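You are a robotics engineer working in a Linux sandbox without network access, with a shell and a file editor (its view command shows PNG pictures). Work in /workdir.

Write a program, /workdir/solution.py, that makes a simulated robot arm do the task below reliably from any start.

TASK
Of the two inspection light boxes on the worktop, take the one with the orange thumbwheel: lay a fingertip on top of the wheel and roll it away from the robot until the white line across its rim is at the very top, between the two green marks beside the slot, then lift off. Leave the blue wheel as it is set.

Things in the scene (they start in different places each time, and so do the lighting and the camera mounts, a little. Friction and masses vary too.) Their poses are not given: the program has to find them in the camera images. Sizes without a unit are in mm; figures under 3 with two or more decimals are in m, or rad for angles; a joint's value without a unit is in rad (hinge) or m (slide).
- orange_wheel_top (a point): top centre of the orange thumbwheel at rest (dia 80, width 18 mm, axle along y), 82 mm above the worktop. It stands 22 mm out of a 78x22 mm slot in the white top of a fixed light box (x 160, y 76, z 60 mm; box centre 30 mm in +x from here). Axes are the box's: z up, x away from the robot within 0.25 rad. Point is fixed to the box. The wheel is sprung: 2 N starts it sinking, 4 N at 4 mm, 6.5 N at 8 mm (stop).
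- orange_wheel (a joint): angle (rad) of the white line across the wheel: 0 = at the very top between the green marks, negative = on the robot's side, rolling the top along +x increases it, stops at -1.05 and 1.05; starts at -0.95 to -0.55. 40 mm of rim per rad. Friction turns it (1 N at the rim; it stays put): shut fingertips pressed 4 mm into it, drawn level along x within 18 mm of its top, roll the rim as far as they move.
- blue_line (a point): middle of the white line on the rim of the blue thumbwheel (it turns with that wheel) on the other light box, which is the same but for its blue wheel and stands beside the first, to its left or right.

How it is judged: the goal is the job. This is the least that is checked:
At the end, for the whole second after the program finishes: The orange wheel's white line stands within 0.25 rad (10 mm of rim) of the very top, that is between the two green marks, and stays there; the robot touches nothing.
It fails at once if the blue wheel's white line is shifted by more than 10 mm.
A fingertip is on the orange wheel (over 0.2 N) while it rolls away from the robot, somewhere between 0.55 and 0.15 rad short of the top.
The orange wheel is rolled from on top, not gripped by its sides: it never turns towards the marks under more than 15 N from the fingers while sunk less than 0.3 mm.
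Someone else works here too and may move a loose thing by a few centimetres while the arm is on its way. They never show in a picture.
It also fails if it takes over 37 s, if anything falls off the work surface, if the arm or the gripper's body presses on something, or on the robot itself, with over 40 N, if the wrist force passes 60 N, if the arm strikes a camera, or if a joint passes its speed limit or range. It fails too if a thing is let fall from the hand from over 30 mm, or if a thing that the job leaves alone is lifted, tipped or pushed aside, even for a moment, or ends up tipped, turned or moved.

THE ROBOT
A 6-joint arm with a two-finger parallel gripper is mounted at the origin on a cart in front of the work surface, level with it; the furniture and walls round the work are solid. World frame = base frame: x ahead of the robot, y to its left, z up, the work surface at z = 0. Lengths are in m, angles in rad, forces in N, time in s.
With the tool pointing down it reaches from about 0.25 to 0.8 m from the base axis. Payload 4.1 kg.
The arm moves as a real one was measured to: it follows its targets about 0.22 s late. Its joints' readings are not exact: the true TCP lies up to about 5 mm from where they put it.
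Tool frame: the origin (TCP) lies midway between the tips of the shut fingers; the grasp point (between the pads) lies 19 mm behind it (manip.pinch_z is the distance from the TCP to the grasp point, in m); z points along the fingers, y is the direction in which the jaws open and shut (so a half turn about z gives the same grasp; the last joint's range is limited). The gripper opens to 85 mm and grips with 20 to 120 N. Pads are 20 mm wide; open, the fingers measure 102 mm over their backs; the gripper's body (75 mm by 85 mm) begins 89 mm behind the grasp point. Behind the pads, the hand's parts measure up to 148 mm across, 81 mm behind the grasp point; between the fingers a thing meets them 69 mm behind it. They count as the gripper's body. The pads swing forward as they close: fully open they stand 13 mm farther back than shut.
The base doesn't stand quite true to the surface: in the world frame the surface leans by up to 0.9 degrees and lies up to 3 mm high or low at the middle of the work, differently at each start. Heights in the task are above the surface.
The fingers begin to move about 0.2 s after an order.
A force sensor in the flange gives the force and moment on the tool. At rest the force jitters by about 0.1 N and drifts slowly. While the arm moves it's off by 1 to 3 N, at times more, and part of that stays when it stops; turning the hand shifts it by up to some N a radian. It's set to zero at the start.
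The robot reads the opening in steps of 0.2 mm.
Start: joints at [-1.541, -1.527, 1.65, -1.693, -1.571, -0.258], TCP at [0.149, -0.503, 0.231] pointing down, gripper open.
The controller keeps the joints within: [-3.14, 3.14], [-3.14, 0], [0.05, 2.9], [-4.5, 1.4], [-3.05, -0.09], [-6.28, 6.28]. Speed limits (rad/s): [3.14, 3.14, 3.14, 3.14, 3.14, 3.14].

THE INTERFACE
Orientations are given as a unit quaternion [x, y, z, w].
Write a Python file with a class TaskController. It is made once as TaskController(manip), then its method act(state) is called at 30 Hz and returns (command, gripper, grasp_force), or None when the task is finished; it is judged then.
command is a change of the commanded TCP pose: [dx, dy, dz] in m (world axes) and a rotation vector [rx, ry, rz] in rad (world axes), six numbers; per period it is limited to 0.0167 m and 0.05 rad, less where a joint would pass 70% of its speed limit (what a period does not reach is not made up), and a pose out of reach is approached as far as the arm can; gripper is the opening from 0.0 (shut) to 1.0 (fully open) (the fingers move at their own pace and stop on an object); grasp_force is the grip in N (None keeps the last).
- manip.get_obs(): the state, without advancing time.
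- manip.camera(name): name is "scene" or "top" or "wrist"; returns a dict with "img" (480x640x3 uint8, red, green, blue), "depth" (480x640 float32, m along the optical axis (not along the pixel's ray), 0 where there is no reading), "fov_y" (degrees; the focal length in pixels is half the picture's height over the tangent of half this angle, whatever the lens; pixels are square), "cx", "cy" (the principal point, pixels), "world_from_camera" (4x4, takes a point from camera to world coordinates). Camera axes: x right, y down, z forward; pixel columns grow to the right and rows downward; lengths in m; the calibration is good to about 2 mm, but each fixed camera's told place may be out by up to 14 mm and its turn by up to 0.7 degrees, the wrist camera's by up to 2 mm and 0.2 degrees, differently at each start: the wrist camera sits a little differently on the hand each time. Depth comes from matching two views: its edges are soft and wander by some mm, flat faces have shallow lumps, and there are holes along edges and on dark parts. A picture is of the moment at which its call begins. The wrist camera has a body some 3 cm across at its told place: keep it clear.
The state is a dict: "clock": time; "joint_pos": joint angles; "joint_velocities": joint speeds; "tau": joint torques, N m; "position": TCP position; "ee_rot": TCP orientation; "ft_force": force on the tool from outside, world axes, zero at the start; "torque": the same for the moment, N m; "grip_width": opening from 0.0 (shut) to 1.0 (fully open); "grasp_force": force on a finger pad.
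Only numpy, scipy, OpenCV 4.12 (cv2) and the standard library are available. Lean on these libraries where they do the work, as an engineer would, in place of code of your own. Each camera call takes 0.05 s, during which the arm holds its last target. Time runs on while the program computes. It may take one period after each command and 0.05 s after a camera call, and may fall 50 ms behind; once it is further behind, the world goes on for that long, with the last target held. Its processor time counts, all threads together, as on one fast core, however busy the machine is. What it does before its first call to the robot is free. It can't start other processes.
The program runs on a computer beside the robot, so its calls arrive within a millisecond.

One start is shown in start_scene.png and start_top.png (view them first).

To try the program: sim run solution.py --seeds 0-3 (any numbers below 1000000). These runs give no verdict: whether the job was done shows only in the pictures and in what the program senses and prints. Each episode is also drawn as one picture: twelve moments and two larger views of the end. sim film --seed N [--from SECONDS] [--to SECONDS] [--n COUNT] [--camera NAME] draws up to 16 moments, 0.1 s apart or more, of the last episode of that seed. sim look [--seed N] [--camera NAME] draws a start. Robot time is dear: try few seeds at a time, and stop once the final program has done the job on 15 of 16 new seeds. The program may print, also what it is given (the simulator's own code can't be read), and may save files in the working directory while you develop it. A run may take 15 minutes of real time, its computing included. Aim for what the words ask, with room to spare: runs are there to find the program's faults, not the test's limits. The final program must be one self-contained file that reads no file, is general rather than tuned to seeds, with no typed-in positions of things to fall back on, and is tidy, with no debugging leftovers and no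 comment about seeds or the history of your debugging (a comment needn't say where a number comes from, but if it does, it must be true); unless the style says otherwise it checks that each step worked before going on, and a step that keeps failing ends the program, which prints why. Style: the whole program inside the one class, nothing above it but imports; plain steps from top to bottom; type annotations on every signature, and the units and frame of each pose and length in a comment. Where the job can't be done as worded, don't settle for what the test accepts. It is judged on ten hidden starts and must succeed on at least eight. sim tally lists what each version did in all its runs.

View /workdir/start_scene.png

View /workdir/start_top.png

```bash
cd /workdir; ls -la; sim --help; sim run --help; sim look --help; sim film --help
```

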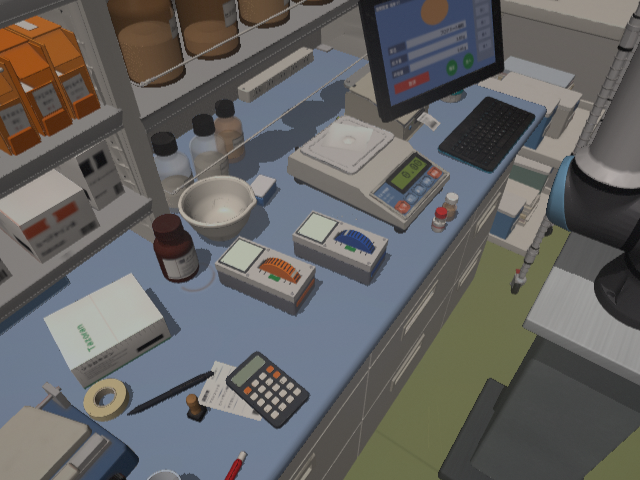

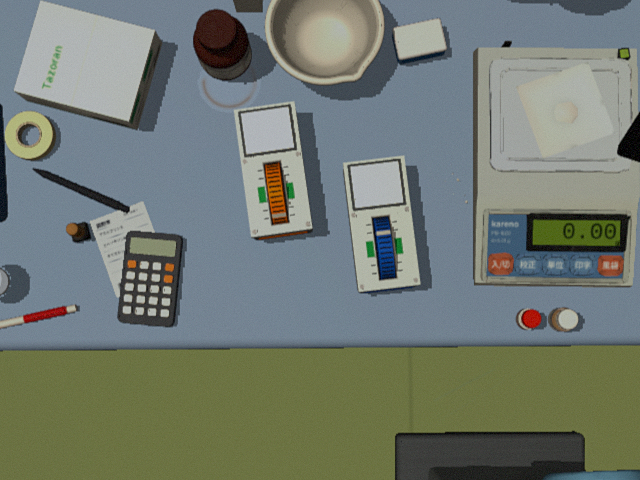

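```text
total 924
drwxr-xr-x  3 agent agent   4096 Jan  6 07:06 .
drwxr-xr-x 23 root  root    4096 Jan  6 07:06 ..
drwxr-xr-x  2 agent agent   4096 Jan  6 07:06 pics
-rw-r--r--  1 agent agent 426242 Jan  1  1970 start_scene.png
-rw-r--r--  1 agent agent 502739 Jan  1  1970 start_top.png
usage: sim [-h] {run,look,film,tally} ...

positional arguments:
  {run,look,film,tally}

options:
  -h, --help            show this help message and exit
usage: sim run [-h] [--seeds SEEDS] [--film] program

positional arguments:
  program

options:
  -h, --help     show this help message and exit
  --seeds SEEDS
  --film
usage: sim look [-h] [--seed SEED] [--camera CAMERA]

options:
  -h, --help       show this help message and exit
  --seed SEED
  --camera CAMERA
usage: sim film [-h] [--seed SEED] [--from START] [--to STOP] [--n N]
                [--camera CAMERA]

options:
  -h, --help       show this help message and exit
  --seed SEED
  --from START
  --to STOP
  --n N
  --camera CAMERA
```

```bash
cd /workdir; for s in 1 2 3; do sim look --seed $s --camera top; done; sim look --seed 1 --camera wrist; ls pics
cat > probe.py <<'E'
import numpy as np, pickle
class TaskController:
    def __init__(s,m):
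        s.m=m
    def act(s,st):
        print(st, s.m.pinch_z, [a for a in dir(s.m) if not a.startswith('_')])
        d={n:s.m.camera(n) for n in ("scene","top","wrist")}
        for n in d: print(n,{k:v for k,v in d[n].items() if k not in('img','depth')})
        import time
        pickle.dump((st,d),open(f'data_{int(time.time()*1000)}.pkl','wb'))
        return None
E
sim run probe.py --seeds 0; ls . pics
```

```text
picture: /workdir/pics/look_1.png
picture: /workdir/pics/look_2.png
picture: /workdir/pics/look_3.png
picture: /workdir/pics/look_4.png
look_1.png
look_2.png
look_3.png
look_4.png
seed 0: ran (1.45 s)
  peaks (forces smoothed over 0.04 s; joint_speed as a share of its limit): {'wrist_N': 0.02, 'joint_speed': 0.0}
  printed:
    {'clock': 0.0, 'joint_pos': array([-1.5411  , -1.527108,  1.649604, -1.6932  , -1.5708  , -0.258108]), 'joint_velocities': array([ 1.23574056e-03, -1.02240225e-03, -4.23484743e-03, -7.04371905e-04,
           -3.55768674e-03, -8.55297216e-05]), 'tau': array([-1.21722320e-01, -2.47219451e+01, -2.29701356e+01, -2.52550840e+00,
           -1.14233961e-02,  2.94699148e-03]), 'position': array([ 0.1490113 , -0.5033933 ,  0.23116081]), 'ee_rot': array([ 8.01201455e-01, -5.98394707e-01, -3.01481535e-05, -3.50074451e-05]), 'ft_force': array([0., 0., 0.]), 'torque': array([-8.30157742e-05, -1.16805846e-03,  7.06570712e-04]), 'grasp_force': 0.0, 'grip_width': 1.0000936768149882} 0.0188 ['MotionError', 'camera', 'get_obs', 'pinch_z']
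    scene {'fov_y': 51.43385280447957, 'cx': 322.4733532807113, 'cy': 247.2380999848885, 'world_from_camera': array([[-0.81865367, -0.41689693,  0.39497231,  0.13087479],
           [-0.57386295,  0.62029395, -0.53471182,  0.7323196 ],
           [-0.02207922, -0.66440377, -0.74704762,  0.7225659 ],
           [ 0.        ,  0.        ,  0.        ,  1.        ]])}
    top {'fov_y': 24.26820767762393, 'cx': 323.3805838387779, 'cy': 236.06035210751386, 'world_from_camera': array([[-0.0030184 , -0.99593558,  0.09001783,  0.38147293],
           [-0.99996932,  0.00365673,  0.00692712,  0.31114257],
           [-0.00722813, -0.08999416, -0.99591606,  1.41345439],
           [ 0.        ,  0.        ,  0.        ,  1.        ]])}
    wrist {'fov_y': 56.70943308195608, 'cx': 320.8563794290883, 'cy': 241.358248271352, 'world_from_camera': array([[-9.58910863e-01, -2.73928249e-01, -7.38462660e-02,
             1.48018145e-01],
           [-2.83706827e-01,  9.26430498e-01,  2.47461045e-01,
            -5.85738380e-01],
           [ 6.26861981e-04,  2.58243775e-01, -9.66079583e-01,
             4.21045061e-01],
           [ 0.00000000e+00,  0.00000000e+00,  0.00000000e+00,
             1.00000000e+00]])}
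1 run
.:
data_1799219242272.pkl
pics
probe.py
start_scene.png
start_top.png

pics:
look_1.png
look_2.png
look_3.png
look_4.png
```

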